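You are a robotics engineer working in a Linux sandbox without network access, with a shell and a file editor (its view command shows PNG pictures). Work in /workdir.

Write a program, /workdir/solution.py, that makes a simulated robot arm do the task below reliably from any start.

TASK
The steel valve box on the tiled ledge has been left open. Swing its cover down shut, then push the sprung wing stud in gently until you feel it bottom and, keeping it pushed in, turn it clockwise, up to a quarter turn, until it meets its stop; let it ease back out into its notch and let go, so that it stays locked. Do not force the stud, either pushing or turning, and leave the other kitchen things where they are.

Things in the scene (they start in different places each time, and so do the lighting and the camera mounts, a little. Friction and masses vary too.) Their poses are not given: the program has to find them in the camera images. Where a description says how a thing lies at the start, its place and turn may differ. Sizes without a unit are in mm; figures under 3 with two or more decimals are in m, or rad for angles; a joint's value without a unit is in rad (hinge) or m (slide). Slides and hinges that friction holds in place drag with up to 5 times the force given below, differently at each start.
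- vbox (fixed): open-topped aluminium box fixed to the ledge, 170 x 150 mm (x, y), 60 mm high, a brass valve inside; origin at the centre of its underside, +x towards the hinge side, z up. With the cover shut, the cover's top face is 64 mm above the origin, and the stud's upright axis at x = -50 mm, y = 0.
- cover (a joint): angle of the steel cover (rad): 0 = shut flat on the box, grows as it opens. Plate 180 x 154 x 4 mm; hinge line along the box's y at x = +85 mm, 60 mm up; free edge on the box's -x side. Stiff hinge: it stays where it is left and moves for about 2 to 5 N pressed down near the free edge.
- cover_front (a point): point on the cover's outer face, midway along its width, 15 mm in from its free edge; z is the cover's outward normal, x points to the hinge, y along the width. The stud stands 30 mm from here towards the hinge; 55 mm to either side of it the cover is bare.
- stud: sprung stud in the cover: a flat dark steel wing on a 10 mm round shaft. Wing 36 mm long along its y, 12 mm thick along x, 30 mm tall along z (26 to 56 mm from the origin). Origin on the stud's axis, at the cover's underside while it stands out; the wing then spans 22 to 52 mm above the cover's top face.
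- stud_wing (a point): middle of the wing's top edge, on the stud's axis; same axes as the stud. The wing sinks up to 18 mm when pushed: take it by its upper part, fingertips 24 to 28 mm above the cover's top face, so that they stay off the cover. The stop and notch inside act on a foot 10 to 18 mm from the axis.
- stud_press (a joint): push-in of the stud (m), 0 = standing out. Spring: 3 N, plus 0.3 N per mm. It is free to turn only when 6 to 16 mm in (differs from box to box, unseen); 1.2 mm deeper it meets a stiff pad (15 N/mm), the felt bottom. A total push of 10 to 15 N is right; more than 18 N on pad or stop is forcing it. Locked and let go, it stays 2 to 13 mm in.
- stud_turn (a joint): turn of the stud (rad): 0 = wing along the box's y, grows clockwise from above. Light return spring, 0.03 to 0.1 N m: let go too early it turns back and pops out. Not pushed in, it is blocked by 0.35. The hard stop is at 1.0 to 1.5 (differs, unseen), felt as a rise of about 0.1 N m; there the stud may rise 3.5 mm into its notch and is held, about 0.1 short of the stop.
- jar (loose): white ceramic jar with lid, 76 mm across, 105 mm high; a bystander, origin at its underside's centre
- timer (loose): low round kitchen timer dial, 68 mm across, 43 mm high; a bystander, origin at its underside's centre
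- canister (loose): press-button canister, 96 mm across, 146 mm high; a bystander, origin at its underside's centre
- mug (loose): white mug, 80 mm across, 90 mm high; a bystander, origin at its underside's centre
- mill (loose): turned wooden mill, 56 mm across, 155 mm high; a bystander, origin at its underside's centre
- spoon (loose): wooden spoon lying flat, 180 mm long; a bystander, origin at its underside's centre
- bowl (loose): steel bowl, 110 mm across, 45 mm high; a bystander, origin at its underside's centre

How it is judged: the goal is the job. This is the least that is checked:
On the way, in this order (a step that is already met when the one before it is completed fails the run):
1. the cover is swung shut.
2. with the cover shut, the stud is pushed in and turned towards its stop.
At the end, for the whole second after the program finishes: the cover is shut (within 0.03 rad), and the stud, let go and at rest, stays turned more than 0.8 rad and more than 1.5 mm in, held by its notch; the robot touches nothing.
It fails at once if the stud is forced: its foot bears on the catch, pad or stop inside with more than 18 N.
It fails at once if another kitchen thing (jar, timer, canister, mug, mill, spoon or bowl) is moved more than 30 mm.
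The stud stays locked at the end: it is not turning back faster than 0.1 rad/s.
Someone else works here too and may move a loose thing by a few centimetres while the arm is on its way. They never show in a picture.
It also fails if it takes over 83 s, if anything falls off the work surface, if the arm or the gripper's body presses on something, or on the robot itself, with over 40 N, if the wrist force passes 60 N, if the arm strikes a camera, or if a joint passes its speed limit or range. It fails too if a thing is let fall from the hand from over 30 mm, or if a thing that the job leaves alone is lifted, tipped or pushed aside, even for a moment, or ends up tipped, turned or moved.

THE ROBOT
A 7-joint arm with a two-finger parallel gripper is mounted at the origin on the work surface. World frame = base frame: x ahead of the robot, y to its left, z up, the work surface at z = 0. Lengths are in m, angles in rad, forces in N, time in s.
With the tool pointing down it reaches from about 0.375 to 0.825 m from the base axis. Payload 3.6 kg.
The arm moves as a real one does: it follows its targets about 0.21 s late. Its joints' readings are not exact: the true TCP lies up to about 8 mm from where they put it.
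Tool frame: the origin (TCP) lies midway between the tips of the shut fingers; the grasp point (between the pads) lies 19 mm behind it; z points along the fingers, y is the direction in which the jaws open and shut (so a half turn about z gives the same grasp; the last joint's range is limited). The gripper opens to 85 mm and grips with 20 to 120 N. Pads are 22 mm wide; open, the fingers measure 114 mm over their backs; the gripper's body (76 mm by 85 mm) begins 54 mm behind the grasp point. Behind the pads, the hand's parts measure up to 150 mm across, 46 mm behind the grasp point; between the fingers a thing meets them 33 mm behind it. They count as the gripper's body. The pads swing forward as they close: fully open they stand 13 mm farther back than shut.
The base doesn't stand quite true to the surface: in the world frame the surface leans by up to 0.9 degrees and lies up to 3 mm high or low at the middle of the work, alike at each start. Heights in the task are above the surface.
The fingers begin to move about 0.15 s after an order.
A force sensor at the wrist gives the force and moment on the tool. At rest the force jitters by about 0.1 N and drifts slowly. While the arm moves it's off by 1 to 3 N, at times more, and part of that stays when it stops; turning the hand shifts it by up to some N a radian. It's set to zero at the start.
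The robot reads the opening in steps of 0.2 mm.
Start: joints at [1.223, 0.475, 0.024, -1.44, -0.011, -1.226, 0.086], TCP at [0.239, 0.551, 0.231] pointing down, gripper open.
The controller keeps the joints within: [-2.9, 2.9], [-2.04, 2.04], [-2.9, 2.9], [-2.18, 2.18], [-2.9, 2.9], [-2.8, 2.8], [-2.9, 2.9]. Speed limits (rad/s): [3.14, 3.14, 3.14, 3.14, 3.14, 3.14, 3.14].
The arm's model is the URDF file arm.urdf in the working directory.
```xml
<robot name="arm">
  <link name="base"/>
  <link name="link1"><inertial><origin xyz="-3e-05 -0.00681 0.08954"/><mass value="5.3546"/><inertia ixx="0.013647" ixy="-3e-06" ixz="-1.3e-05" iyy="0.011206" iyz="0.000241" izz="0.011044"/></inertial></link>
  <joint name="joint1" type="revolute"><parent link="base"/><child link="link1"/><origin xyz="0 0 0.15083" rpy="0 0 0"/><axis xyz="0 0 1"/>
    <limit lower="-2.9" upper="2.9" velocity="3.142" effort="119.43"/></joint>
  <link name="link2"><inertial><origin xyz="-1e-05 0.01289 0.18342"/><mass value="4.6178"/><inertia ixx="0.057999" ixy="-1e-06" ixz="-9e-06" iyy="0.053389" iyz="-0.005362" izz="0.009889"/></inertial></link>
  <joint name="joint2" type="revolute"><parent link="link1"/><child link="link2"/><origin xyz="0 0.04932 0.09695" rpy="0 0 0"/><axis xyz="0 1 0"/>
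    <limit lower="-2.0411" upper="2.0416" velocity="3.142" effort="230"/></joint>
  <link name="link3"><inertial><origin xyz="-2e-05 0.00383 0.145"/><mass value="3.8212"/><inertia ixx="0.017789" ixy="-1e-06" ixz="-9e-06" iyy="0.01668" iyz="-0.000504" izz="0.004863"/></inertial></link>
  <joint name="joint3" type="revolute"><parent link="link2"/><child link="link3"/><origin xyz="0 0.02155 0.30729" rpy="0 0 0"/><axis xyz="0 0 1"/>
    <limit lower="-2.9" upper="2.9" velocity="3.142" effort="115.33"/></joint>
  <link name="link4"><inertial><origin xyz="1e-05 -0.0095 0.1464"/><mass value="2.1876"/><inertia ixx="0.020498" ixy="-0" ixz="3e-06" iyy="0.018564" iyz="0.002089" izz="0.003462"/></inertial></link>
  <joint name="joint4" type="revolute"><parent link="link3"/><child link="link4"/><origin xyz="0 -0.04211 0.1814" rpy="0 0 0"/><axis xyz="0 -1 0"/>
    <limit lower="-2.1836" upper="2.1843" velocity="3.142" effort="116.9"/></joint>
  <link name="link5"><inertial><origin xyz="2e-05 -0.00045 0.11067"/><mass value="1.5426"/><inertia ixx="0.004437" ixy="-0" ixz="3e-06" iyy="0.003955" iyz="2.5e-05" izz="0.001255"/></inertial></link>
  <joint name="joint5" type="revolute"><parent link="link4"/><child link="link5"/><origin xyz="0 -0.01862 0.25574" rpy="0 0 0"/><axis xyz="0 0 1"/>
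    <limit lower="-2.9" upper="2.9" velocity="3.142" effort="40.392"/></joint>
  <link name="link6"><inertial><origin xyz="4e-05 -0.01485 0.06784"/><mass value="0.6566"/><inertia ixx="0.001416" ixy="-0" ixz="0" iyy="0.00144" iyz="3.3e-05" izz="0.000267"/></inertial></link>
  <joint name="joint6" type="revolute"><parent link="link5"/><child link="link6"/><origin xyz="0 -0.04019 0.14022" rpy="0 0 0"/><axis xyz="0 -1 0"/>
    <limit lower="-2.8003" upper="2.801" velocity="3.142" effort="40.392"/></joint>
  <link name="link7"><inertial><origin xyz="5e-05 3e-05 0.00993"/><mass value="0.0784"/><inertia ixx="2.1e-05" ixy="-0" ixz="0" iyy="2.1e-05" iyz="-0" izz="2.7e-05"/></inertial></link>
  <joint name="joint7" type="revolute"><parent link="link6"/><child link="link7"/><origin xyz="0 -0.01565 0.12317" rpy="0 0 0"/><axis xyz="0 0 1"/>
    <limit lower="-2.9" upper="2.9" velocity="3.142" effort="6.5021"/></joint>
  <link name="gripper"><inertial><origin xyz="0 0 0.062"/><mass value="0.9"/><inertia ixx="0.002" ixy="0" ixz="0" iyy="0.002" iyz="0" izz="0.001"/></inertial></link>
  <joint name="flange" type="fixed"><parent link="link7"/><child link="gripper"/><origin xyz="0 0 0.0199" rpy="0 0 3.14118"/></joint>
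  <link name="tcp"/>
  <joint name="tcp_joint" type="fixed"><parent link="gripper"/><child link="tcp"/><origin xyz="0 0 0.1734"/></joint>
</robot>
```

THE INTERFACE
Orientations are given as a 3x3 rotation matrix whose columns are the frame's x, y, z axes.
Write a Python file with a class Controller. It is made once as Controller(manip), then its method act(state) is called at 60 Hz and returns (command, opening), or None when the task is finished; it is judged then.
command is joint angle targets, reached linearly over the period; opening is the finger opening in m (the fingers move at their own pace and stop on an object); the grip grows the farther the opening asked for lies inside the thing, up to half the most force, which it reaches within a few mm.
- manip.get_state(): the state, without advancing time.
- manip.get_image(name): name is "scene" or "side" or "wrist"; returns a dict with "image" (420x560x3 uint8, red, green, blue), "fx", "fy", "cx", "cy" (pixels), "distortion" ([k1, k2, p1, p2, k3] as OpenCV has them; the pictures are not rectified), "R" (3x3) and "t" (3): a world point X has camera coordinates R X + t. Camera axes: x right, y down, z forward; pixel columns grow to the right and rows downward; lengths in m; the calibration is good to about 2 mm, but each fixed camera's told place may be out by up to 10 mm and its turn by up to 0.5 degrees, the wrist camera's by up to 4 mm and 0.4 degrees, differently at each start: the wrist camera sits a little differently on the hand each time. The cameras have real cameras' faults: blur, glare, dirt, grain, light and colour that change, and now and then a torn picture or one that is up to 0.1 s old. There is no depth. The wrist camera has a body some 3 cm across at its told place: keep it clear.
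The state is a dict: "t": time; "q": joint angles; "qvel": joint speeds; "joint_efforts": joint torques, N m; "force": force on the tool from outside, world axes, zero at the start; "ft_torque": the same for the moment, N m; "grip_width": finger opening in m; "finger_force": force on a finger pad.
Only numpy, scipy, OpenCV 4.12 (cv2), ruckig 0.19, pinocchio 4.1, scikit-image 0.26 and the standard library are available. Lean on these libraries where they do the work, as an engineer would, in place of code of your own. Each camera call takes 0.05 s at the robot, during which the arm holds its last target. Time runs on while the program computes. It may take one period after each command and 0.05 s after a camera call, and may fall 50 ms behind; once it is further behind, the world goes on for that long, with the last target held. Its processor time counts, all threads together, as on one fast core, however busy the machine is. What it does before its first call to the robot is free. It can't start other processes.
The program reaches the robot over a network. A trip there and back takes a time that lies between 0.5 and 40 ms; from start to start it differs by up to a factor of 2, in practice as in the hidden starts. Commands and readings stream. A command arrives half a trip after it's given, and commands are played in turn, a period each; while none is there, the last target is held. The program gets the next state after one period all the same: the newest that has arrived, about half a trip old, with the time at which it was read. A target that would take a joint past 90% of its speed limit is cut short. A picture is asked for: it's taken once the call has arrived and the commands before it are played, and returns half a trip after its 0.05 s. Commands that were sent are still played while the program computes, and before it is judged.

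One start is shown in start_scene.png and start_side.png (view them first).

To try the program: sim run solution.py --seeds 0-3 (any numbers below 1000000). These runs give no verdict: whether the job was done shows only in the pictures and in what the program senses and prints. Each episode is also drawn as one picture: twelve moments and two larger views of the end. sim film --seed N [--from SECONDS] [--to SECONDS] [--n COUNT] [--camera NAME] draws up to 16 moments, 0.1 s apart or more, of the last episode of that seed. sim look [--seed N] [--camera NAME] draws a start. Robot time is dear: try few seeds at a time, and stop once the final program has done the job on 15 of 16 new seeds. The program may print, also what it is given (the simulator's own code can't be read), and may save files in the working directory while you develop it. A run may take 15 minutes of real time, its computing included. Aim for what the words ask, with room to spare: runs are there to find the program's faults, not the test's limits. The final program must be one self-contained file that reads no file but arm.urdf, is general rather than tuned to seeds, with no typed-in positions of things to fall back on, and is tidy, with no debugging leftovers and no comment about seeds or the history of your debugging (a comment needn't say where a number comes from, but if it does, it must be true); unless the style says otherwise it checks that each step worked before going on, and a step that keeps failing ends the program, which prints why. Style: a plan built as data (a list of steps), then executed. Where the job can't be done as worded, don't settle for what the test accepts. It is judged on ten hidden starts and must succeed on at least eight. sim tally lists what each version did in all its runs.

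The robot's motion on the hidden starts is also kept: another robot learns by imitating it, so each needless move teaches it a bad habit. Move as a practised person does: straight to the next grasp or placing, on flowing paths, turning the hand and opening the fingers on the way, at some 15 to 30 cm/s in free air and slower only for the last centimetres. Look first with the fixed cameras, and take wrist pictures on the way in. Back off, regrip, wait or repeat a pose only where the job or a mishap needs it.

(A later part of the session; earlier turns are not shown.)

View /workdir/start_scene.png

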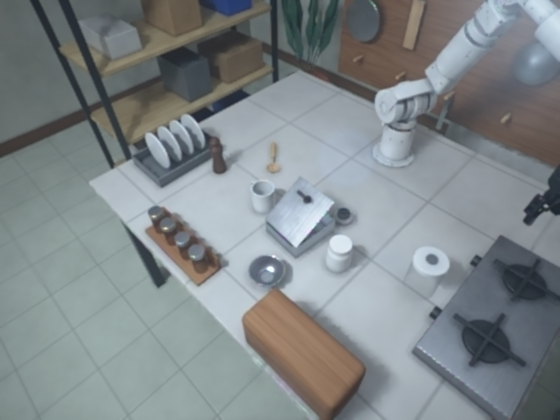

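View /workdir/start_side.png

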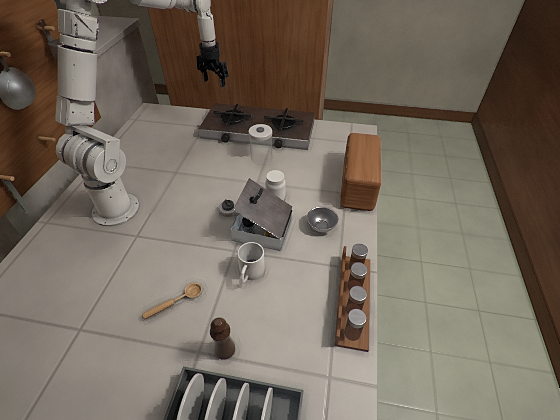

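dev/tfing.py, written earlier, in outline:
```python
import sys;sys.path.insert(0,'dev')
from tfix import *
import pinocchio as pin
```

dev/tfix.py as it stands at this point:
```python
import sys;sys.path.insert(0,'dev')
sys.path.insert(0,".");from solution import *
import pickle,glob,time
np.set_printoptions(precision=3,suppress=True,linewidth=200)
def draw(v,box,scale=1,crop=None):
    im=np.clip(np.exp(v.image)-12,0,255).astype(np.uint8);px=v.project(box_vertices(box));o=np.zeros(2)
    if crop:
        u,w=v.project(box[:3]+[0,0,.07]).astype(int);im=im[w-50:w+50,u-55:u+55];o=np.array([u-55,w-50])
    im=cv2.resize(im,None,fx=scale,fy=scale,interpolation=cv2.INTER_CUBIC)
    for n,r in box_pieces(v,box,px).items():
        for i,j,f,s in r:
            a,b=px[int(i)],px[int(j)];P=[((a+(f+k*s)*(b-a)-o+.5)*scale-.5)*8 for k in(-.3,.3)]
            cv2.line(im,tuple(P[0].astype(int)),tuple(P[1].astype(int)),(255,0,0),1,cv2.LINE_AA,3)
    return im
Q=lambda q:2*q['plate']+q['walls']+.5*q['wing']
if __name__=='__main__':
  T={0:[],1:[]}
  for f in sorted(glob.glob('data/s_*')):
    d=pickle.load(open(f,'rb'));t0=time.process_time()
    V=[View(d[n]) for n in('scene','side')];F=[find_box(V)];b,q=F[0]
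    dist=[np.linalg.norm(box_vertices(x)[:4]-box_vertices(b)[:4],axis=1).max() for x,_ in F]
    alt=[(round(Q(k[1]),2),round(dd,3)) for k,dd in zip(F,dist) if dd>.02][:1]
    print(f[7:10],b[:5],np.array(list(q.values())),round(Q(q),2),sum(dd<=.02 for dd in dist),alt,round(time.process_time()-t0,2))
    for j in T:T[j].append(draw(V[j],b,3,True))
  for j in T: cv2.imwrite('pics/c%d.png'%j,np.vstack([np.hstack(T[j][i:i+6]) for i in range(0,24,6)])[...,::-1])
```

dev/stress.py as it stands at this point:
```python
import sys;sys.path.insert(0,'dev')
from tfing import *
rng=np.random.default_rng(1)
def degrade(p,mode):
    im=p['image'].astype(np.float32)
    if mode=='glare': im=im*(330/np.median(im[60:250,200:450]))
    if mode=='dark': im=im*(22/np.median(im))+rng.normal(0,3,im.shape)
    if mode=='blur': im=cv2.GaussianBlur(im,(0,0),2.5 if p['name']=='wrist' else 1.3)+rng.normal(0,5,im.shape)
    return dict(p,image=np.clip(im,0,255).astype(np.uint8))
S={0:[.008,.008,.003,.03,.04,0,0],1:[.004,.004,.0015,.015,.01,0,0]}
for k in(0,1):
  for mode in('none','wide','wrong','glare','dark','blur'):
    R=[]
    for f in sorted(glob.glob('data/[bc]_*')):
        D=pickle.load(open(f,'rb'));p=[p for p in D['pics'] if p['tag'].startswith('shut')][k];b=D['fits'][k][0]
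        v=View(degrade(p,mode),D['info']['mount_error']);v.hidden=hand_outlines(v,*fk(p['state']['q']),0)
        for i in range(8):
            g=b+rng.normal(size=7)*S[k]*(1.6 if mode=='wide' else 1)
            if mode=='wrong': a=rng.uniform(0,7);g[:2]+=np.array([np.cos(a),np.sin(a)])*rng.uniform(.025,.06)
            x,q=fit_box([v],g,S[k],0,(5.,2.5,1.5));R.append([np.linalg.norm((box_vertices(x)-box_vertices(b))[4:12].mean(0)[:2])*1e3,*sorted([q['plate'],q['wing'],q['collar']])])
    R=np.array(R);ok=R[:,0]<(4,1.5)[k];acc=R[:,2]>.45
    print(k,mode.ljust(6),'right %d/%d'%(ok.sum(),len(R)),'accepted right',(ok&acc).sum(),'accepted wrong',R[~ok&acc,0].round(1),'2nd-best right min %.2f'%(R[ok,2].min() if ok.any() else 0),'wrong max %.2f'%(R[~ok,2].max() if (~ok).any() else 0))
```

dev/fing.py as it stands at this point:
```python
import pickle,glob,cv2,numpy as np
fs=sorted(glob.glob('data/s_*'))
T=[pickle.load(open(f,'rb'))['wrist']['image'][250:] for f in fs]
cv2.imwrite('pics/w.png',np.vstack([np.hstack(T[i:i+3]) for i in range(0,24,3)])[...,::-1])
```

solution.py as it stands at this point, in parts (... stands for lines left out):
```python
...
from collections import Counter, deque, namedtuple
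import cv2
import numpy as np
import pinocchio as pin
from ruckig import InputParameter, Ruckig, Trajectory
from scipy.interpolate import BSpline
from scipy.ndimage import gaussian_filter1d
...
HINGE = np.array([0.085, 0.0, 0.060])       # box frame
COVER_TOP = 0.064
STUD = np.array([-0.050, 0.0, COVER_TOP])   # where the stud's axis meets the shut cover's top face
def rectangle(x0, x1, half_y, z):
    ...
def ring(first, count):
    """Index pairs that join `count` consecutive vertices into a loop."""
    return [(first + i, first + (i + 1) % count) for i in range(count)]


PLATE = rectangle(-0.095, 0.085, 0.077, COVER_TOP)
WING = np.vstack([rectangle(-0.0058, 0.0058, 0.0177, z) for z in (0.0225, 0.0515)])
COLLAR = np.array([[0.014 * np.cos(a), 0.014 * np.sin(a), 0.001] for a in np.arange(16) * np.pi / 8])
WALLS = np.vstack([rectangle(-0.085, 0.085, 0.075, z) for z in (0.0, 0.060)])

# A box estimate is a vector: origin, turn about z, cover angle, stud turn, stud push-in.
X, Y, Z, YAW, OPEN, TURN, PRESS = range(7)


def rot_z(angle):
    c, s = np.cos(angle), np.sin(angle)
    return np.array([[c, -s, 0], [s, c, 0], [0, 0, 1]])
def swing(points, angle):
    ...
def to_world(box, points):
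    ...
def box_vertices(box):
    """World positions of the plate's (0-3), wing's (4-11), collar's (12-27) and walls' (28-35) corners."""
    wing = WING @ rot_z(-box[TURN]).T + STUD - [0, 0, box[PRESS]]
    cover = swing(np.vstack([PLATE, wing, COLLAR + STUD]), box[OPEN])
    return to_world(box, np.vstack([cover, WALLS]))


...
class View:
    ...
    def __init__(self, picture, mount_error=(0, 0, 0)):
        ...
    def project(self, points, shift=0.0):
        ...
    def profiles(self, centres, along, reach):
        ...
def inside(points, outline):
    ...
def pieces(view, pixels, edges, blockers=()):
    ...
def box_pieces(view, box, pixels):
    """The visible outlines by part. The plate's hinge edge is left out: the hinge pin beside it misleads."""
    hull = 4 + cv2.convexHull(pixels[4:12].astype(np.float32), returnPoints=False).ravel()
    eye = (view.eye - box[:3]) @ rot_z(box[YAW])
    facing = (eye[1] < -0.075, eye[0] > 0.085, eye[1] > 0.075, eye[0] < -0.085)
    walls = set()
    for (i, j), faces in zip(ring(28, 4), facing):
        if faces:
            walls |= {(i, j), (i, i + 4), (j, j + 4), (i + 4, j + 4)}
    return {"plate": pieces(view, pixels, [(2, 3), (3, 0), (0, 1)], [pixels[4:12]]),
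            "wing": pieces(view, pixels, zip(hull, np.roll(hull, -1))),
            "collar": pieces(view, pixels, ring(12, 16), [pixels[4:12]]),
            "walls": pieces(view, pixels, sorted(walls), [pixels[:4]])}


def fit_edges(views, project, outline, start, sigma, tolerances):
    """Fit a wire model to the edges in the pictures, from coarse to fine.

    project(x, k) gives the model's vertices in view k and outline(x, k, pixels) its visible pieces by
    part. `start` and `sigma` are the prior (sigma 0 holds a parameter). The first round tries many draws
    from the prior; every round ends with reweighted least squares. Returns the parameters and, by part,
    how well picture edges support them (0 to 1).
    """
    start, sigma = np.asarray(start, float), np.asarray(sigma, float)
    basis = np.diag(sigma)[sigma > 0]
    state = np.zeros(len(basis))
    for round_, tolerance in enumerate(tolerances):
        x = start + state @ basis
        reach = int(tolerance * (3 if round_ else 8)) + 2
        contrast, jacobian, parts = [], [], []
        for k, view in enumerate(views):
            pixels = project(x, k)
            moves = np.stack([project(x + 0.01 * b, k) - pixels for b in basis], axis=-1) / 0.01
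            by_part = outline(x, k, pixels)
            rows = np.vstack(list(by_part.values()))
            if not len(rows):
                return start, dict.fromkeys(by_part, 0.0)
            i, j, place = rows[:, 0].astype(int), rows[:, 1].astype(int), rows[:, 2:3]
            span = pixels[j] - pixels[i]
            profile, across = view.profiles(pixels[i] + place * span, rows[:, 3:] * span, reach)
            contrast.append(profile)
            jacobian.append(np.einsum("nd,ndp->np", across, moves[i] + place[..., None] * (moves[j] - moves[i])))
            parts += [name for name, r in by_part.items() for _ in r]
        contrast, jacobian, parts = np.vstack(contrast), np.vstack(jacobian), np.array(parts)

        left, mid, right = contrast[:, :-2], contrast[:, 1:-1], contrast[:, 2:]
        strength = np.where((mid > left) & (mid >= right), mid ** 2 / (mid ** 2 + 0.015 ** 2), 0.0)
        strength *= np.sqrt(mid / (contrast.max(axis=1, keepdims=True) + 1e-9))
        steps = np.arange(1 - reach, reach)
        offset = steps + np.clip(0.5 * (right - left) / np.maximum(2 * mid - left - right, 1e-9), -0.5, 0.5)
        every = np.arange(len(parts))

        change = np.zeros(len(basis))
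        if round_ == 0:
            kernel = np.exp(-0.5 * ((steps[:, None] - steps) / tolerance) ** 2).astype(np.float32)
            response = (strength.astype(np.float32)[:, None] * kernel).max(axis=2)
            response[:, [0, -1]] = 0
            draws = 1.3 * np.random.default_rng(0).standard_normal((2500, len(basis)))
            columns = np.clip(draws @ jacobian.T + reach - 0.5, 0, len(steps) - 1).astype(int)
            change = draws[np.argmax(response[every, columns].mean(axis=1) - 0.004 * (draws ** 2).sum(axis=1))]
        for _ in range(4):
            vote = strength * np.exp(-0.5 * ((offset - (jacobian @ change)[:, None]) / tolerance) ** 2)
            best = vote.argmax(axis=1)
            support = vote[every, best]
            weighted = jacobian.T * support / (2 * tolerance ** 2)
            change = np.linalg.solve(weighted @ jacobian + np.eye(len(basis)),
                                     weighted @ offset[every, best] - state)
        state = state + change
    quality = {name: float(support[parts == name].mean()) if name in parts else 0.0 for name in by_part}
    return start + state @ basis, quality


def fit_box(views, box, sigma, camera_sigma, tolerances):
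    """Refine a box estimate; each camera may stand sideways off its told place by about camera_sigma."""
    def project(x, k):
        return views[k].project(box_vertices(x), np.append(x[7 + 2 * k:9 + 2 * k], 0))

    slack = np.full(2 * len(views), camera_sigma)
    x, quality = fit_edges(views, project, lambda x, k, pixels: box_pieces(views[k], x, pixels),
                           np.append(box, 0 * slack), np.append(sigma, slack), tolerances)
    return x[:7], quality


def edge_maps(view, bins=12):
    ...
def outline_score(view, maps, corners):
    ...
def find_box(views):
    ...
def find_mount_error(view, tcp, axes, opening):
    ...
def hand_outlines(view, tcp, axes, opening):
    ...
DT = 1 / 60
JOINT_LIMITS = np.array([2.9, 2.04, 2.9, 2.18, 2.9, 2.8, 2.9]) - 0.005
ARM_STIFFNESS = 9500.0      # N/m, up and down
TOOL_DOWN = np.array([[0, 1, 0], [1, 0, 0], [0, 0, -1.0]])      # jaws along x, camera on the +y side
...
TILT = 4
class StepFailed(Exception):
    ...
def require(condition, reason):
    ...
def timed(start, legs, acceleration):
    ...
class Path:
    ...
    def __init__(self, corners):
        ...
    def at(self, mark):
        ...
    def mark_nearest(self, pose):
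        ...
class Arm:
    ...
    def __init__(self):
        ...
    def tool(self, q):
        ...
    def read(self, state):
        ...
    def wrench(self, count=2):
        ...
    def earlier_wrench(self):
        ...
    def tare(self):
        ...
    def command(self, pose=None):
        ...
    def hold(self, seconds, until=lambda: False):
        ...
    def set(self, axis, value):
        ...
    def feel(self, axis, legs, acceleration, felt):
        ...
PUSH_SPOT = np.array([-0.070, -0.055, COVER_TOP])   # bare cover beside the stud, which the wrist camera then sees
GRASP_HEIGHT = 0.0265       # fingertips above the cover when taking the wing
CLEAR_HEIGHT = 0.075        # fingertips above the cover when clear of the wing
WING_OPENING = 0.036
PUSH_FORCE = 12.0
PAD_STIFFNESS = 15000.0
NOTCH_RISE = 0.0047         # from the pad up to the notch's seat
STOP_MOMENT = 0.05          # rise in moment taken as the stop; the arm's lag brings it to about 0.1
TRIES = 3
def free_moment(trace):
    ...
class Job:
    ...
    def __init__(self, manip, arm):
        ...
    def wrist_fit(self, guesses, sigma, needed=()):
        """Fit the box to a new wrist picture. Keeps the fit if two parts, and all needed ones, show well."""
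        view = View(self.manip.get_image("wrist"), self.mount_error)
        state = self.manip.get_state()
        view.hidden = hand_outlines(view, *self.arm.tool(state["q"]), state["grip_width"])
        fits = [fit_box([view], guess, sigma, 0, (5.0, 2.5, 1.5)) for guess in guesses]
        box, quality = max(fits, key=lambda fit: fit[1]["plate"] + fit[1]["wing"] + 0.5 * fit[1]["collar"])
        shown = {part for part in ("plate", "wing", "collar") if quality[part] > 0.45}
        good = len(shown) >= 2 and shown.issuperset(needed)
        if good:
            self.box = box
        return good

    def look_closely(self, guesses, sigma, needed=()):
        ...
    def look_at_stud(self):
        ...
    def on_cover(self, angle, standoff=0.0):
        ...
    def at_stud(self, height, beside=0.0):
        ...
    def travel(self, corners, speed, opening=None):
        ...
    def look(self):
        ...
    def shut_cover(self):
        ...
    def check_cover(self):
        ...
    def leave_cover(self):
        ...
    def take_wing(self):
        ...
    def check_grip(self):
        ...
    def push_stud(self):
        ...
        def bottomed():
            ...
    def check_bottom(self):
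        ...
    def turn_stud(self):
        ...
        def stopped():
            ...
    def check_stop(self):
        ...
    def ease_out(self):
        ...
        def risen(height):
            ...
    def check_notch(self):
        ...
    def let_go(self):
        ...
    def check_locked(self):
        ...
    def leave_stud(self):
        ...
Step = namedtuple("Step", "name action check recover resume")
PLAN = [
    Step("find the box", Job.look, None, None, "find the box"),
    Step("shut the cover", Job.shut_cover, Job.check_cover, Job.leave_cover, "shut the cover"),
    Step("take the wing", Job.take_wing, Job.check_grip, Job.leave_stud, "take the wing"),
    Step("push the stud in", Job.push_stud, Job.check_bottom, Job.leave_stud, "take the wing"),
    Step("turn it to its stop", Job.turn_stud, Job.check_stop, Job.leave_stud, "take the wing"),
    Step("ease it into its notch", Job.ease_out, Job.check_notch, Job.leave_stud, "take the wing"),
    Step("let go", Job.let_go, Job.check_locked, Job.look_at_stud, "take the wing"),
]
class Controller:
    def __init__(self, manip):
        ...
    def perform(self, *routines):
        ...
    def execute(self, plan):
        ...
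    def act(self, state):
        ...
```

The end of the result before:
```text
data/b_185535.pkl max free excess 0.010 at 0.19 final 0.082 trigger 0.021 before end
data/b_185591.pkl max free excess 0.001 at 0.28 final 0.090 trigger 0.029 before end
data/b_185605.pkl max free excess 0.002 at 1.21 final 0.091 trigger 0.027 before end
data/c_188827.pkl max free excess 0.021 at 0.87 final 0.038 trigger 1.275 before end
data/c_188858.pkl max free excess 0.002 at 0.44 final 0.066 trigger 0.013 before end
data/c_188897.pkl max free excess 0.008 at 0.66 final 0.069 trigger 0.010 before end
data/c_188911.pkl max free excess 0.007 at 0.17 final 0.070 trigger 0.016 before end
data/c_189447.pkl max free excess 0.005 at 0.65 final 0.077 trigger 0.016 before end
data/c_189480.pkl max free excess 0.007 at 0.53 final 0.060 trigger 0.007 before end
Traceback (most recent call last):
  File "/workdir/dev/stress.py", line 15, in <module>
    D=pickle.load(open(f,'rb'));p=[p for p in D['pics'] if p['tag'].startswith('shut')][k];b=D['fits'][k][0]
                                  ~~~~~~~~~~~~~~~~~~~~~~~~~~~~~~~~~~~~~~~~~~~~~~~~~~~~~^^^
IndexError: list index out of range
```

```bash
cd /workdir; sed -i "s/startswith('shut')/startswith(('shut','swing'))/" dev/stress.py; OMP_NUM_THREADS=1 python3 dev/stress.py
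cat > dev/stress2.py <<'E'
import sys;sys.path.insert(0,'dev')
from tfing import *
rng=np.random.default_rng(1)
for mode in('noise','shift','gone'):
  out=[]
  for f in sorted(glob.glob('data/s_*')):
    d=pickle.load(open(f,'rb'));P=[dict(d[n]) for n in('scene','side')];b,_=find_box([View(p) for p in P])
    for p in P:
        if mode=='noise': p['image']=np.clip(cv2.GaussianBlur(p['image'].astype(np.float32),(0,0),1.)*.6+rng.normal(0,4,p['image'].shape),0,255).astype(np.uint8)
        if mode=='shift': p['t']=p['t']+np.r_[rng.normal(0,.005,2),0]
        if mode=='gone':
            v=View(p);m=np.zeros(p['image'].shape[:2],np.uint8);cv2.fillConvexPoly(m,cv2.convexHull(v.project(box_vertices(b)).astype(np.int32)),255);p['image']=cv2.inpaint(p['image'],cv2.dilate(m,np.ones((13,13))),3,cv2.INPAINT_TELEA)
    x,q=find_box([View(p) for p in P]);out.append([np.linalg.norm(box_vertices(x)[:4]-box_vertices(b)[:4],axis=1).max()*1e3,q['plate'],q['walls']])
  o=np.array(out);print(mode,'err',np.sort(o[:,0]).round(0),'\n plate',np.sort(o[:,1]).round(2),'\n walls',np.sort(o[:,2]).round(2),'accepted',((o[:,1]>.55)&(o[:,2]>.35)).sum())
E
OMP_NUM_THREADS=1 python3 dev/stress2.py
```

```text
0 none   right 68/72 accepted right 68 accepted wrong [4.7 7.3] 2nd-best right min 0.54 wrong max 0.62
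0 wide   right 54/72 accepted right 54 accepted wrong [ 8.6  5.   5.7  7.4  5.8  9.1  4.5 11.   9.6] 2nd-best right min 0.50 wrong max 0.66
0 wrong  right 6/72 accepted right 6 accepted wrong [12.3] 2nd-best right min 0.56 wrong max 0.47
0 glare  right 61/72 accepted right 61 accepted wrong [5.2 4.1 4.8 5.2] 2nd-best right min 0.46 wrong max 0.58
0 dark   right 63/72 accepted right 63 accepted wrong [ 7.7 22.6  4.1  4.1] 2nd-best right min 0.58 wrong max 0.79
0 blur   right 70/72 accepted right 70 accepted wrong [7.3] 2nd-best right min 0.51 wrong max 0.57
1 none   right 71/72 accepted right 71 accepted wrong [6.7] 2nd-best right min 0.64 wrong max 0.64
1 wide   right 48/72 accepted right 48 accepted wrong [ 3.9  3.9  5.2  2.   3.6  2.4  3.6  3.  10.8  4.9  3.1  2.4  1.7  2.9  3.7] 2nd-best right min 0.62 wrong max 0.70
1 wrong  right 0/72 accepted right 0 accepted wrong [61.] 2nd-best right min 0.00 wrong max 0.48
1 glare  right 57/72 accepted right 56 accepted wrong [3.5 3.5 3.3] 2nd-best right min 0.39 wrong max 0.61
1 dark   right 68/72 accepted right 68 accepted wrong [ 6.7  2.9  2.9 16.1] 2nd-best right min 0.59 wrong max 0.68
1 blur   right 69/72 accepted right 69 accepted wrong [3.5 3.6] 2nd-best right min 0.54 wrong max 0.58
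noise err [ 1.  1.  2.  2.  3.  4.  4.  4.  5.  5.  5.  6.  6.  7.  7.  7.  8.  8.  8.  9.  9. 10. 11. 12.] 
 plate [0.58 0.59 0.67 0.73 0.73 0.74 0.74 0.74 0.74 0.77 0.78 0.78 0.79 0.79 0.8  0.81 0.82 0.83 0.83 0.83 0.85 0.85 0.89 0.89] 
 walls [0.39 0.44 0.44 0.45 0.46 0.47 0.47 0.47 0.48 0.48 0.49 0.49 0.53 0.56 0.56 0.58 0.59 0.59 0.59 0.61 0.61 0.62 0.63 0.64] accepted 24
shift err [ 2.  3.  3.  3.  4.  4.  5.  5.  5.  6.  6.  7.  7.  8.  8.  8.  9.  9. 10. 10. 10. 11. 12. 14.] 
 plate [0.63 0.69 0.71 0.76 0.76 0.76 0.78 0.79 0.79 0.8  0.8  0.81 0.81 0.81 0.83 0.84 0.84 0.86 0.87 0.87 0.88 0.9  0.91 0.92] 
 walls [0.48 0.52 0.54 0.54 0.54 0.55 0.56 0.57 0.58 0.59 0.6  0.62 0.63 0.64 0.65 0.65 0.66 0.67 0.68 0.68 0.71 0.72 0.73 0.73] accepted 24
gone err [134. 236. 260. 275. 276. 299. 303. 324. 329. 332. 342. 360. 365. 368. 374. 380. 387. 388. 398. 404. 418. 445. 480. 512.] 
 plate [0.3  0.32 0.34 0.34 0.38 0.39 0.39 0.39 0.41 0.41 0.41 0.42 0.42 0.43 0.43 0.44 0.45 0.45 0.48 0.49 0.51 0.51 0.55 0.56] 
 walls [0.11 0.12 0.18 0.19 0.2  0.21 0.21 0.21 0.21 0.21 0.26 0.27 0.28 0.31 0.32 0.34 0.36 0.36 0.36 0.37 0.38 0.43 0.43 0.43] accepted 1
```

```bash
cd /workdir; python3 - <<'E'
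s=open('solution.py').read()
a=s.index('def fit_edges');b=s.index('def fit_box')
s=s[:a]+'''def edge_peaks(contrast, keep=10):
    """Offsets (pixels) and strengths (0 to 1) of the strongest edges in each contrast profile."""
    left, mid, right = contrast[:, :-2], contrast[:, 1:-1], contrast[:, 2:]
    strength = np.where((mid > left) & (mid >= right), mid ** 2 / (mid ** 2 + 0.015 ** 2), 0.0)
    strength *= np.sqrt(mid / (contrast.max(axis=1, keepdims=True) + 1e-9))
    offset = (np.arange(mid.shape[1]) - mid.shape[1] // 2
              + np.clip(0.5 * (right - left) / np.maximum(2 * mid - left - right, 1e-9), -0.5, 0.5))
    best = np.argsort(-strength, axis=1)[:, :keep]
    return np.take_along_axis(offset, best, 1), np.take_along_axis(strength, best, 1)


def likely_changes(jacobian, offset, strength, reach, tolerance, keep=24):
    """Of many draws from the prior, those that bring the most pieces onto edges."""
    steps = np.arange(-reach, reach + 1)
    response = (strength[:, None] * np.exp(-0.5 * ((steps[:, None] - offset[:, None]) / tolerance) ** 2)).max(axis=2)
    response[:, [0, -1]] = 0
    draws = 1.5 * np.random.default_rng(0).standard_normal((4000, jacobian.shape[1]))
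    columns = np.clip(draws @ jacobian.T + reach + 0.5, 0, 2 * reach).astype(int)
    score = response[np.arange(len(offset)), columns].mean(axis=1) - 0.002 * (draws ** 2).sum(axis=1)
    return draws[np.argsort(-score)[:keep]]


def settle(changes, state, jacobian, offset, strength, tolerances):
    """Reweighted least squares from each of several changes. Returns the best and each piece's support."""
    for tolerance in tolerances:
        vote = strength * np.exp(-0.5 * ((offset - (changes @ jacobian.T)[..., None]) / tolerance) ** 2)
        support, target = vote.max(axis=2), offset[np.arange(len(offset)), vote.argmax(axis=2)]
        weighted = jacobian.T * support[:, None] / (2 * tolerance ** 2)
        changes = np.linalg.solve(weighted @ jacobian + np.eye(len(state)),
                                  weighted @ target[..., None] - state[:, None])[..., 0]
    best = np.argmax(support.mean(axis=1) - 0.002 * ((state + changes) ** 2).sum(axis=1))
    return changes[best], support[best]


def fit_edges(views, project, outline, start, sigma, tolerances):
    """Fit a wire model to the edges in the pictures, in rounds of shrinking tolerance (pixels).

    project(x, k) gives the model's vertices in view k and outline(x, k, pixels) its visible pieces by
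    part. `start` and `sigma` are the prior (sigma 0 holds a parameter); the first round searches all of it.
    Returns the parameters and, by part, how well picture edges support them (0 to 1).
    """
    start, sigma = np.asarray(start, float), np.asarray(sigma, float)
    basis = np.diag(sigma)[sigma > 0]
    state = np.zeros(len(basis))
    for round_, tolerance in enumerate(tolerances):
        x = start + state @ basis
        reach = int(tolerance * (3 if round_ else 11)) + 2
        contrast, jacobian, parts = [], [], []
        for k, view in enumerate(views):
            pixels = project(x, k)
            moves = np.stack([project(x + 0.01 * b, k) - pixels for b in basis], axis=-1) / 0.01
            by_part = outline(x, k, pixels)
            rows = np.vstack(list(by_part.values()))
            if not len(rows):
                return start, dict.fromkeys(by_part, 0.0)
            i, j, place = rows[:, 0].astype(int), rows[:, 1].astype(int), rows[:, 2:3]
            span = pixels[j] - pixels[i]
            profile, across = view.profiles(pixels[i] + place * span, rows[:, 3:] * span, reach)
            contrast.append(profile)
            jacobian.append(np.einsum("nd,ndp->np", across, moves[i] + place[..., None] * (moves[j] - moves[i])))
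            parts += [name for name, part in by_part.items() for _ in part]
        edges = (np.vstack(jacobian), *edge_peaks(np.vstack(contrast)))
        if round_:
            change, support = settle(np.zeros((1, len(basis))), state, *edges, [tolerance] * 4)
        else:
            change, support = settle(likely_changes(*edges, reach, tolerance), state, *edges,
                                     np.multiply(tolerance, [1.5, 1, 1, 0.7, 0.6]))
        state = state + change
    parts = np.array(parts)
    quality = {name: float(support[parts == name].mean()) if name in parts else 0.0 for name in by_part}
    return start + state @ basis, quality


'''+s[b:]
s=s.replace("(5.0, 2.5, 1.5)","(6.0, 3.0, 1.5)")
open('solution.py','w').write(s)
E
sed -i 's/(5.,2.5,1.5)/(6.,3,1.5)/' dev/stress.py; time OMP_NUM_THREADS=1 python3 dev/stress.py; OMP_NUM_THREADS=1 python3 dev/tfix.py
```

```text
0 none   right 69/72 accepted right 69 accepted wrong [4.7] 2nd-best right min 0.51 wrong max 0.46
0 wide   right 60/72 accepted right 58 accepted wrong [14.7  4.5  9.7 11.   9.6] 2nd-best right min 0.30 wrong max 0.64
0 wrong  right 26/72 accepted right 26 accepted wrong [ 6.8 10.2] 2nd-best right min 0.57 wrong max 0.51
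0 glare  right 64/72 accepted right 64 accepted wrong [5.2 4.7] 2nd-best right min 0.46 wrong max 0.57
0 dark   right 66/72 accepted right 66 accepted wrong [22.8 20.6  8.6  4.1] 2nd-best right min 0.58 wrong max 0.79
0 blur   right 72/72 accepted right 71 accepted wrong [] 2nd-best right min 0.34 wrong max 0.00
1 none   right 70/72 accepted right 70 accepted wrong [4.1 6.7] 2nd-best right min 0.63 wrong max 0.64
1 wide   right 57/72 accepted right 57 accepted wrong [ 3.9  3.8  6.6  2.   3.6  3.9  3.6  3.4  3.2 12.5  3.3] 2nd-best right min 0.57 wrong max 0.70
1 wrong  right 0/72 accepted right 0 accepted wrong [31.4 61. ] 2nd-best right min 0.00 wrong max 0.49
1 glare  right 57/72 accepted right 55 accepted wrong [3.5 3.5 3.5 3.3] 2nd-best right min 0.39 wrong max 0.64
1 dark   right 69/72 accepted right 69 accepted wrong [ 6.7  3.  19.5] 2nd-best right min 0.59 wrong max 0.64
1 blur   right 68/72 accepted right 68 accepted wrong [3.5 3.5 3. ] 2nd-best right min 0.54 wrong max 0.58
000 [ 0.577 -0.087  0.    -0.381  0.71 ] [0.76  0.526 0.    0.58 ] 2.36 1 [] 0.55
001 [ 0.597  0.159 -0.     0.034  0.442] [0.679 0.57  0.    0.584] 2.23 1 [] 0.52
002 [ 0.555 -0.086 -0.     0.149  0.408] [0.822 0.896 0.    0.72 ] 2.81 1 [] 0.47
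003 [ 0.579 -0.045 -0.    -0.272  0.445] [0.746 0.88  0.    0.567] 2.5 1 [] 0.48
004 [ 0.553  0.114  0.    -0.117  0.82 ] [0.895 0.613 0.    0.533] 2.63 1 [] 0.47
005 [ 0.546  0.1   -0.    -0.082  0.558] [0.801 0.699 0.    0.717] 2.67 1 [] 0.46
006 [ 0.5    0.018  0.    -0.632  0.685] [0.836 0.739 0.    0.685] 2.73 1 [] 0.77
007 [ 0.582  0.089  0.    -0.072  0.449] [0.812 0.767 0.    0.62 ] 2.63 1 [] 0.84
008 [ 0.528  0.139 -0.     0.575  0.688] [0.806 0.83  0.    0.601] 2.63 1 [] 0.49
009 [ 0.535 -0.161 -0.    -0.335  0.783] [0.709 0.575 0.    0.577] 2.28 1 [] 0.85
010 [ 0.621 -0.055  0.    -0.484  0.53 ] [0.793 0.628 0.    0.57 ] 2.47 1 [] 0.69
011 [ 0.51  -0.084  0.    -0.35   0.788] [0.821 0.534 0.    0.589] 2.5 1 [] 0.56
012 [ 0.49   0.119  0.    -0.139  0.849] [0.862 0.679 0.    0.548] 2.61 1 [] 0.65
013 [ 0.596 -0.037 -0.    -0.056  0.593] [0.927 0.795 0.    0.582] 2.83 1 [] 0.64
014 [ 0.563  0.028 -0.     0.075  0.466] [0.91  0.887 0.    0.71 ] 2.97 1 [] 0.64
015 [ 0.515 -0.007 -0.    -0.638  0.527] [0.783 0.786 0.    0.67 ] 2.63 1 [] 0.54
016 [ 0.608 -0.11  -0.    -0.06   0.574] [0.867 0.639 0.    0.527] 2.58 1 [] 0.56
017 [ 0.469  0.125 -0.     0.437  0.683] [0.703 0.79  0.    0.584] 2.39 1 [] 0.58
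018 [ 0.507  0.084 -0.     0.087  0.682] [0.794 0.792 0.    0.673] 2.66 1 [] 0.57
019 [ 0.593  0.067  0.    -0.003  0.561] [0.806 0.729 0.    0.593] 2.57 1 [] 0.56
020 [ 0.579  0.052 -0.     0.324  0.794] [0.769 0.814 0.    0.675] 2.62 1 [] 0.57
021 [ 0.607 -0.02  -0.    -0.515  0.591] [0.883 0.794 0.    0.625] 2.79 1 [] 0.67
022 [ 0.526 -0.163 -0.    -0.392  0.743] [0.871 0.734 0.    0.632] 2.74 1 [] 0.65
023 [ 0.515 -0.068 -0.    -0.386  0.672] [0.88  0.884 0.    0.735] 2.94 1 [] 0.63

real	0m25.520s
user	0m24.724s
sys	0m0.689s
```

```bash
cd /workdir; cat > dev/stress3.py <<'E'
exec(open('dev/stress.py').read().split('for k in(0,1)')[0])
T=[]
for k,mode in((1,'wide'),(1,'glare'),(0,'wide'),(0,'dark')):
    n=0
    for f in sorted(glob.glob('data/[bc]_*')):
        D=pickle.load(open(f,'rb'));p=[p for p in D['pics'] if p['tag'].startswith(('shut','swing'))][k];b=D['fits'][k][0]
        v=View(degrade(p,mode),D['info']['mount_error']);v.hidden=hand_outlines(v,*fk(p['state']['q']),0)
        for i in range(8):
            z=rng.normal(size=7)*(1.6 if mode=='wide' else 1);g=b+z*S[k]
            x,q=fit_box([v],g,S[k],0,(6.,3,1.5));e=np.linalg.norm((box_vertices(x)-box_vertices(b))[4:12].mean(0)[:2])*1e3
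            if e>(4,1.5)[k] and n<3:
                n+=1;T.append(draw(v,x));print(k,mode,z[:5].round(1),round(e,1),((x-b)[:5]/S[k][:5]).round(1),np.array(list(q.values())).round(2),np.array(list(D['fits'][k][1].values())).round(2));break
T+=[T[0]*0]*12
cv2.imwrite('pics/w.png',np.vstack([np.hstack(T[i:i+3]) for i in(0,3,6,9)])[...,::-1])
E
python3 dev/stress3.py
```

View /workdir/pics/w.png

```text
1 wide [ 0.6 -1.4 -2.4  2.8 -0.2] 4.8 [-0.2 -0.8 -2.1  2.1  0.5] [0.63 0.62 0.17 0.  ] [0.89 0.67 0.98 0.  ]
1 wide [ 1.3 -0.9 -1.9  1.   2.1] 3.6 [-0.2 -0.8 -3.2  0.4  1.7] [0.77 0.74 0.21 0.  ] [0.88 0.75 0.93 0.  ]
1 wide [-1.5  4.6  1.4 -1.8 -1.2] 6.8 [ 0.2  1.6  1.5 -0.6 -0.7] [0.57 0.55 0.4  0.  ] [0.68 0.7  0.89 0.  ]
1 glare [-2.1  0.2  0.  -1.4  2.2] 3.9 [-0.6 -1.  -0.2 -1.   1.8] [0.07 0.6  0.09 0.  ] [0.89 0.67 0.98 0.  ]
1 glare [ 1.8  0.2 -1.9  0.4  1.9] 3.7 [-0.2 -0.9 -2.2  0.1  1.3] [0.29 0.65 0.18 0.  ] [0.88 0.75 0.93 0.  ]
1 glare [ 0.  -2.  -1.8 -1.2 -0.1] 3.6 [ 0.2 -1.1 -2.2 -0.9 -0.8] [0.   0.73 0.42 0.  ] [0.68 0.7  0.89 0.  ]
0 wide [ 0.1  0.4 -1.3  0.7  2.2] 4.8 [-0.5 -0.4 -1.8  0.7  0.7] [0.36 0.61 0.29 0.  ] [0.64 0.54 0.48 0.  ]
0 wide [ 1.3  1.8 -2.9 -0.2 -2.5] 9.8 [-0.4 -0.5 -2.2  1.  -1.5] [0.73 0.49 0.15 0.  ] [0.73 0.66 0.88 0.  ]
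0 wide [ 1.2 -2.9  1.3 -0.1 -2.3] 8.4 [ 0.3 -0.5  1.4 -0.1 -2.8] [0.58 0.61 0.23 0.  ] [0.74 0.67 0.81 0.  ]
```

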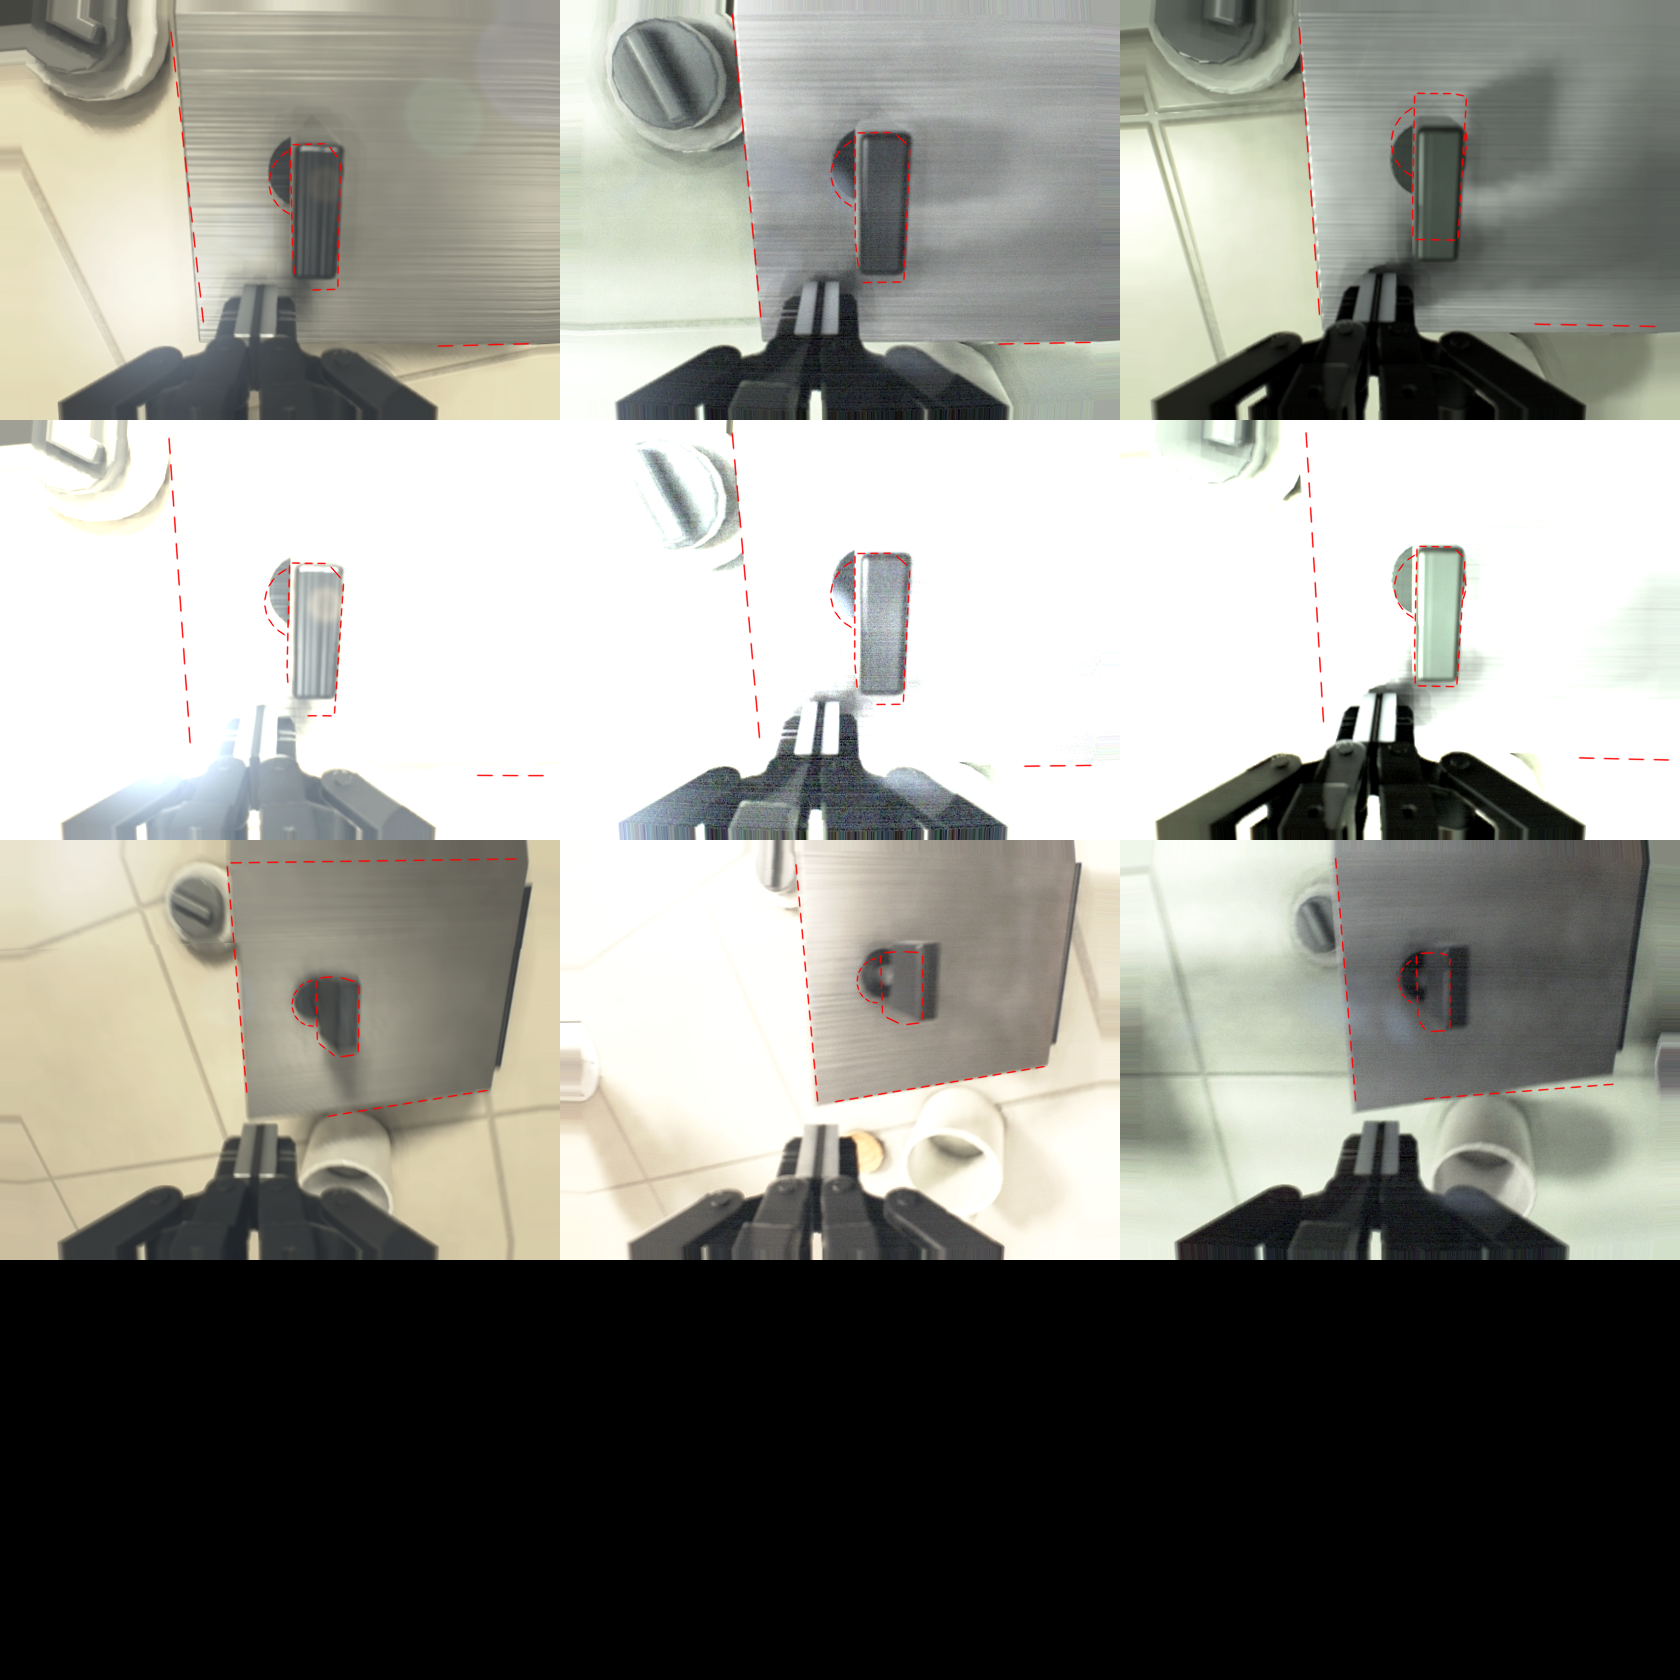

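```bash
cd /workdir; python3 - <<'E'
s=open('solution.py').read()
s=s.replace('''for z in (0.0, 0.060)])
''','''for z in (0.0, 0.060)])
PIN = np.array([[0.0903, -0.058, 0.062], [0.0903, 0.058, 0.062]])   # the hinge pin's outer outline
''')
s=s.replace('''"""World positions of the plate's (0-3), wing's (4-11), collar's (12-27) and walls' (28-35) corners."""''','''"""World vertices of the plate (0-3), wing (4-11), collar (12-27), walls (28-35) and hinge pin (36-37)."""''')
s=s.replace("np.vstack([cover, WALLS])","np.vstack([cover, WALLS, PIN])")
s=s.replace('''"""The visible outlines by part. The plate's hinge edge is left out: the hinge pin beside it misleads."""''','''"""The visible edges by part. On the hinge side the pin's outline stands in for the plate's edge."""''')
s=s.replace('''returnPoints=False).ravel()
''','''returnPoints=False).ravel()
    wing = {tuple(sorted(edge)) for edge in [*zip(hull, np.roll(hull, -1)), *ring(8, 4)]}
''').replace("zip(hull, np.roll(hull, -1))),\n","sorted(wing)),\n").replace("(3, 0), (0, 1)]","(3, 0), (0, 1), (36, 37)]")
s=s.replace('''        reach = int(tolerance * (3 if round_ else 11)) + 2
''','''        searching = round_ < len(tolerances) - 2
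        reach = int(tolerance * (11 if searching else 3)) + 2
''').replace('''        if round_:
            change, support = settle(np.zeros((1, len(basis))), state, *edges, [tolerance] * 4)
        else:
            change, support = settle(likely_changes(*edges, reach, tolerance), state, *edges,
                                     np.multiply(tolerance, [1.5, 1, 1, 0.7, 0.6]))
''','''        changes = np.zeros((1, len(basis)))
        if searching:
            changes = np.vstack([changes, likely_changes(*edges, reach, tolerance, 1.5 / (1 + round_))])
        change, support = settle(changes, state, *edges,
                                 tolerance * np.array([1.5, 1, 1, 0.7, 0.6] if searching else [1, 1, 1, 1]))
''').replace("reach, tolerance, keep=24)","reach, tolerance, spread, keep=24)").replace("draws = 1.5 * np","draws = spread * np").replace("the first round searches all of it.","all but the last two rounds search it.")
s=s.replace("(6.0, 3.0, 1.5)","(6.0, 4.0, 2.5, 1.5)")
open('solution.py','w').write(s)
E
sed -i 's/(6.,3,1.5)/(6.,4,2.5,1.5)/' dev/stress*.py; time OMP_NUM_THREADS=1 python3 dev/stress.py; OMP_NUM_THREADS=1 python3 dev/tfix.py
cat > dev/refit.py <<'E'
exec(open('dev/stress.py').read().split('for k in(0,1)')[0])
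S[2]=[0.002, 0.002, 0.002, 0.01, 0.01, 0.12, 0.002];S[3]=S[2]
for f in sorted(glob.glob('data/[bc]_*')):
    D=pickle.load(open(f,'rb'));o=''
    for k in range(4):
        p=D['pics'][3+min(k,2)];b=D['fits'][k][0]
        v=View(p,D['info']['mount_error']);v.hidden=hand_outlines(v,*fk(p['state']['q']),p['state']['grip_width'])
        t=time.process_time();x,q=fit_box([v],b,S[k],0,(6.,4,2.5,1.5));t=time.process_time()-t
        o+=' | %s %s %.0fms'%((((box_vertices(x)-box_vertices(b))[4:12].mean(0)@rot_z(b[3]))*1e3).round(1),np.array(list(q.values())[:3]).round(2),t*1e3)
    print(o)
E
OMP_NUM_THREADS=1 python3 dev/refit.py
```

```text
0 none   right 72/72 accepted right 72 accepted wrong [] 2nd-best right min 0.47 wrong max 0.00
0 wide   right 67/72 accepted right 66 accepted wrong [5.6] 2nd-best right min 0.43 wrong max 0.53
0 wrong  right 32/72 accepted right 32 accepted wrong [7.8 8.2] 2nd-best right min 0.46 wrong max 0.60
0 glare  right 65/72 accepted right 63 accepted wrong [5.1 4.6 4.6 5.2 8.3] 2nd-best right min 0.41 wrong max 0.59
0 dark   right 71/72 accepted right 71 accepted wrong [] 2nd-best right min 0.61 wrong max 0.42
0 blur   right 72/72 accepted right 72 accepted wrong [] 2nd-best right min 0.61 wrong max 0.00
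1 none   right 72/72 accepted right 72 accepted wrong [] 2nd-best right min 0.67 wrong max 0.00
1 wide   right 69/72 accepted right 69 accepted wrong [1.6] 2nd-best right min 0.64 wrong max 0.67
1 wrong  right 1/72 accepted right 1 accepted wrong [ 4.4 13.8  1.7] 2nd-best right min 0.85 wrong max 0.72
1 glare  right 69/72 accepted right 69 accepted wrong [2.8] 2nd-best right min 0.47 wrong max 0.45
1 dark   right 71/72 accepted right 71 accepted wrong [16.9] 2nd-best right min 0.61 wrong max 0.59
1 blur   right 72/72 accepted right 72 accepted wrong [] 2nd-best right min 0.54 wrong max 0.00
000 [ 0.578 -0.087  0.    -0.382  0.709] [0.781 0.473 0.    0.573] 2.37 1 [] 1.0
001 [ 0.597  0.16  -0.     0.033  0.439] [0.699 0.536 0.    0.59 ] 2.26 1 [] 0.9
002 [ 0.552 -0.082 -0.     0.144  0.392] [0.776 0.699 0.    0.731] 2.63 1 [] 0.85
003 [ 0.58  -0.046 -0.    -0.27   0.444] [0.748 0.899 0.    0.565] 2.51 1 [] 0.84
004 [ 0.556  0.12   0.    -0.132  0.8  ] [0.894 0.648 0.    0.454] 2.57 1 [] 0.83
005 [ 0.547  0.097  0.    -0.103  0.572] [0.77  0.782 0.    0.686] 2.62 1 [] 0.82
006 [ 0.5    0.018  0.    -0.629  0.687] [0.838 0.73  0.    0.694] 2.73 1 [] 0.58
007 [ 0.584  0.084  0.    -0.048  0.43 ] [0.78  0.753 0.    0.644] 2.58 1 [] 0.54
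008 [ 0.53   0.141 -0.     0.572  0.687] [0.798 0.738 0.    0.581] 2.55 1 [] 0.53
009 [ 0.533 -0.154 -0.    -0.36   0.823] [0.859 0.563 0.    0.528] 2.53 1 [] 0.62
010 [ 0.62  -0.055 -0.    -0.484  0.532] [0.795 0.654 0.    0.577] 2.49 1 [] 0.59
011 [ 0.512 -0.091  0.    -0.333  0.768] [0.848 0.629 0.    0.495] 2.51 1 [] 0.68
012 [ 0.498  0.115  0.    -0.143  0.81 ] [0.879 0.672 0.    0.508] 2.6 1 [] 0.52
013 [ 0.596 -0.038 -0.    -0.055  0.592] [0.871 0.81  0.    0.571] 2.72 1 [] 0.54
014 [ 0.563  0.028 -0.001  0.075  0.464] [0.904 0.787 0.    0.712] 2.91 1 [] 0.66
015 [ 0.515 -0.013 -0.    -0.618  0.493] [0.755 0.789 0.    0.668] 2.57 1 [] 0.78
016 [ 0.609 -0.111 -0.    -0.058  0.563] [0.859 0.717 0.    0.528] 2.6 1 [] 0.78
017 [ 0.471  0.126 -0.     0.436  0.683] [0.66  0.696 0.    0.64 ] 2.31 1 [] 0.62
018 [0.508 0.084 0.    0.087 0.676] [0.817 0.727 0.    0.679] 2.68 1 [] 0.48
019 [ 0.594  0.067  0.    -0.006  0.557] [0.79  0.765 0.    0.591] 2.55 1 [] 0.51
020 [ 0.58   0.053 -0.     0.324  0.795] [0.794 0.683 0.    0.681] 2.61 1 [] 0.53
021 [ 0.606 -0.019 -0.    -0.517  0.592] [0.858 0.771 0.    0.631] 2.73 1 [] 0.51
022 [ 0.526 -0.164 -0.    -0.393  0.743] [0.857 0.713 0.    0.624] 2.69 1 [] 0.48
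023 [ 0.516 -0.069 -0.    -0.382  0.662] [0.835 0.876 0.    0.728] 2.84 1 [] 0.47
 | [-0.1  0.3  0.8] [0.83 0.73 0.93] 85ms | [-0.  -0.2 -0.3] [0.89 0.78 0.94] 58ms | [ 0.3 -0.1  0.6] [0.88 0.87 0.94] 41ms | [ 0.4 -0.   0.1] [0.87 0.31 0.95] 39ms
 | [-0.2 -0.6 -0.7] [0.75 0.46 0.47] 37ms | [ 0.1 -0.1 -0.1] [0.89 0.73 0.98] 35ms | [0.6 0.1 0.8] [0.85 0.82 0.95] 38ms | [ 0.8 -0.1  0.1] [0.85 0.23 0.95] 36ms
 | [-0.   0.1 -0.1] [0.8  0.64 0.94] 36ms | [ 0.2 -0.2 -0.5] [0.81 0.8  0.98] 35ms | [-0.2 -0.1 -0.2] [0.64 0.8  0.97] 36ms | [-0.1  0.  -0.9] [0.67 0.3  0.97] 37ms
 | [0.1 0.1 0.3] [0.83 0.65 0.83] 34ms | [ 0.1 -0.2 -0.3] [0.91 0.76 0.9 ] 35ms | [ 0.  -0.2  0.4] [0.77 0.83 0.97] 32ms | [-0.   0.   0.2] [0.84 0.26 0.85] 50ms
 | [-0.2  0.  -0.1] [0.92 0.72 0.89] 36ms | [ 0.2 -0.3 -0.5] [0.79 0.75 0.81] 34ms | [-0.5  0.2 -1. ] [0.83 0.69 0.8 ] 36ms | [ 0.1 -0.  -0.1] [0.78 0.26 0.91] 37ms
 | [0.3 0.2 0.8] [0.6  0.67 0.89] 49ms | [0. 0. 0.] [0.85 0.81 0.72] 55ms | [-0.  -0.1 -0.2] [0.81 0.81 0.91] 64ms | [ 0.1 -0.   0.4] [0.81 0.18 0.97] 63ms
 | [0.4 0.2 0.5] [0.89 0.67 0.9 ] 70ms | [ 0.2 -0.3 -0.5] [0.96 0.73 0.96] 64ms | [ 0.1 -0.   0.3] [0.94 0.78 0.97] 65ms | [ 0.2  0.  -0.4] [0.95 0.3  0.94] 65ms
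 | [0.6 1.5 2.2] [0.96 0.68 0.79] 71ms | [-0.  -0.1  0.1] [0.91 0.74 0.84] 68ms | [ 0.  -0.1 -0.2] [0.9  0.76 0.98] 67ms | [ 0.1  0.  -0.3] [0.9  0.21 0.97] 70ms
 | [0. 0. 0.] [0.87 0.59 0.91] 70ms | [ 0.1 -0.1 -0.3] [0.86 0.8  0.98] 63ms | [0.4 0.1 1.1] [0.77 0.79 0.94] 69ms | [0.9 0.  0.5] [0.79 0.22 0.93] 54ms

real	0m49.681s
user	0m49.004s
sys	0m0.621s
```

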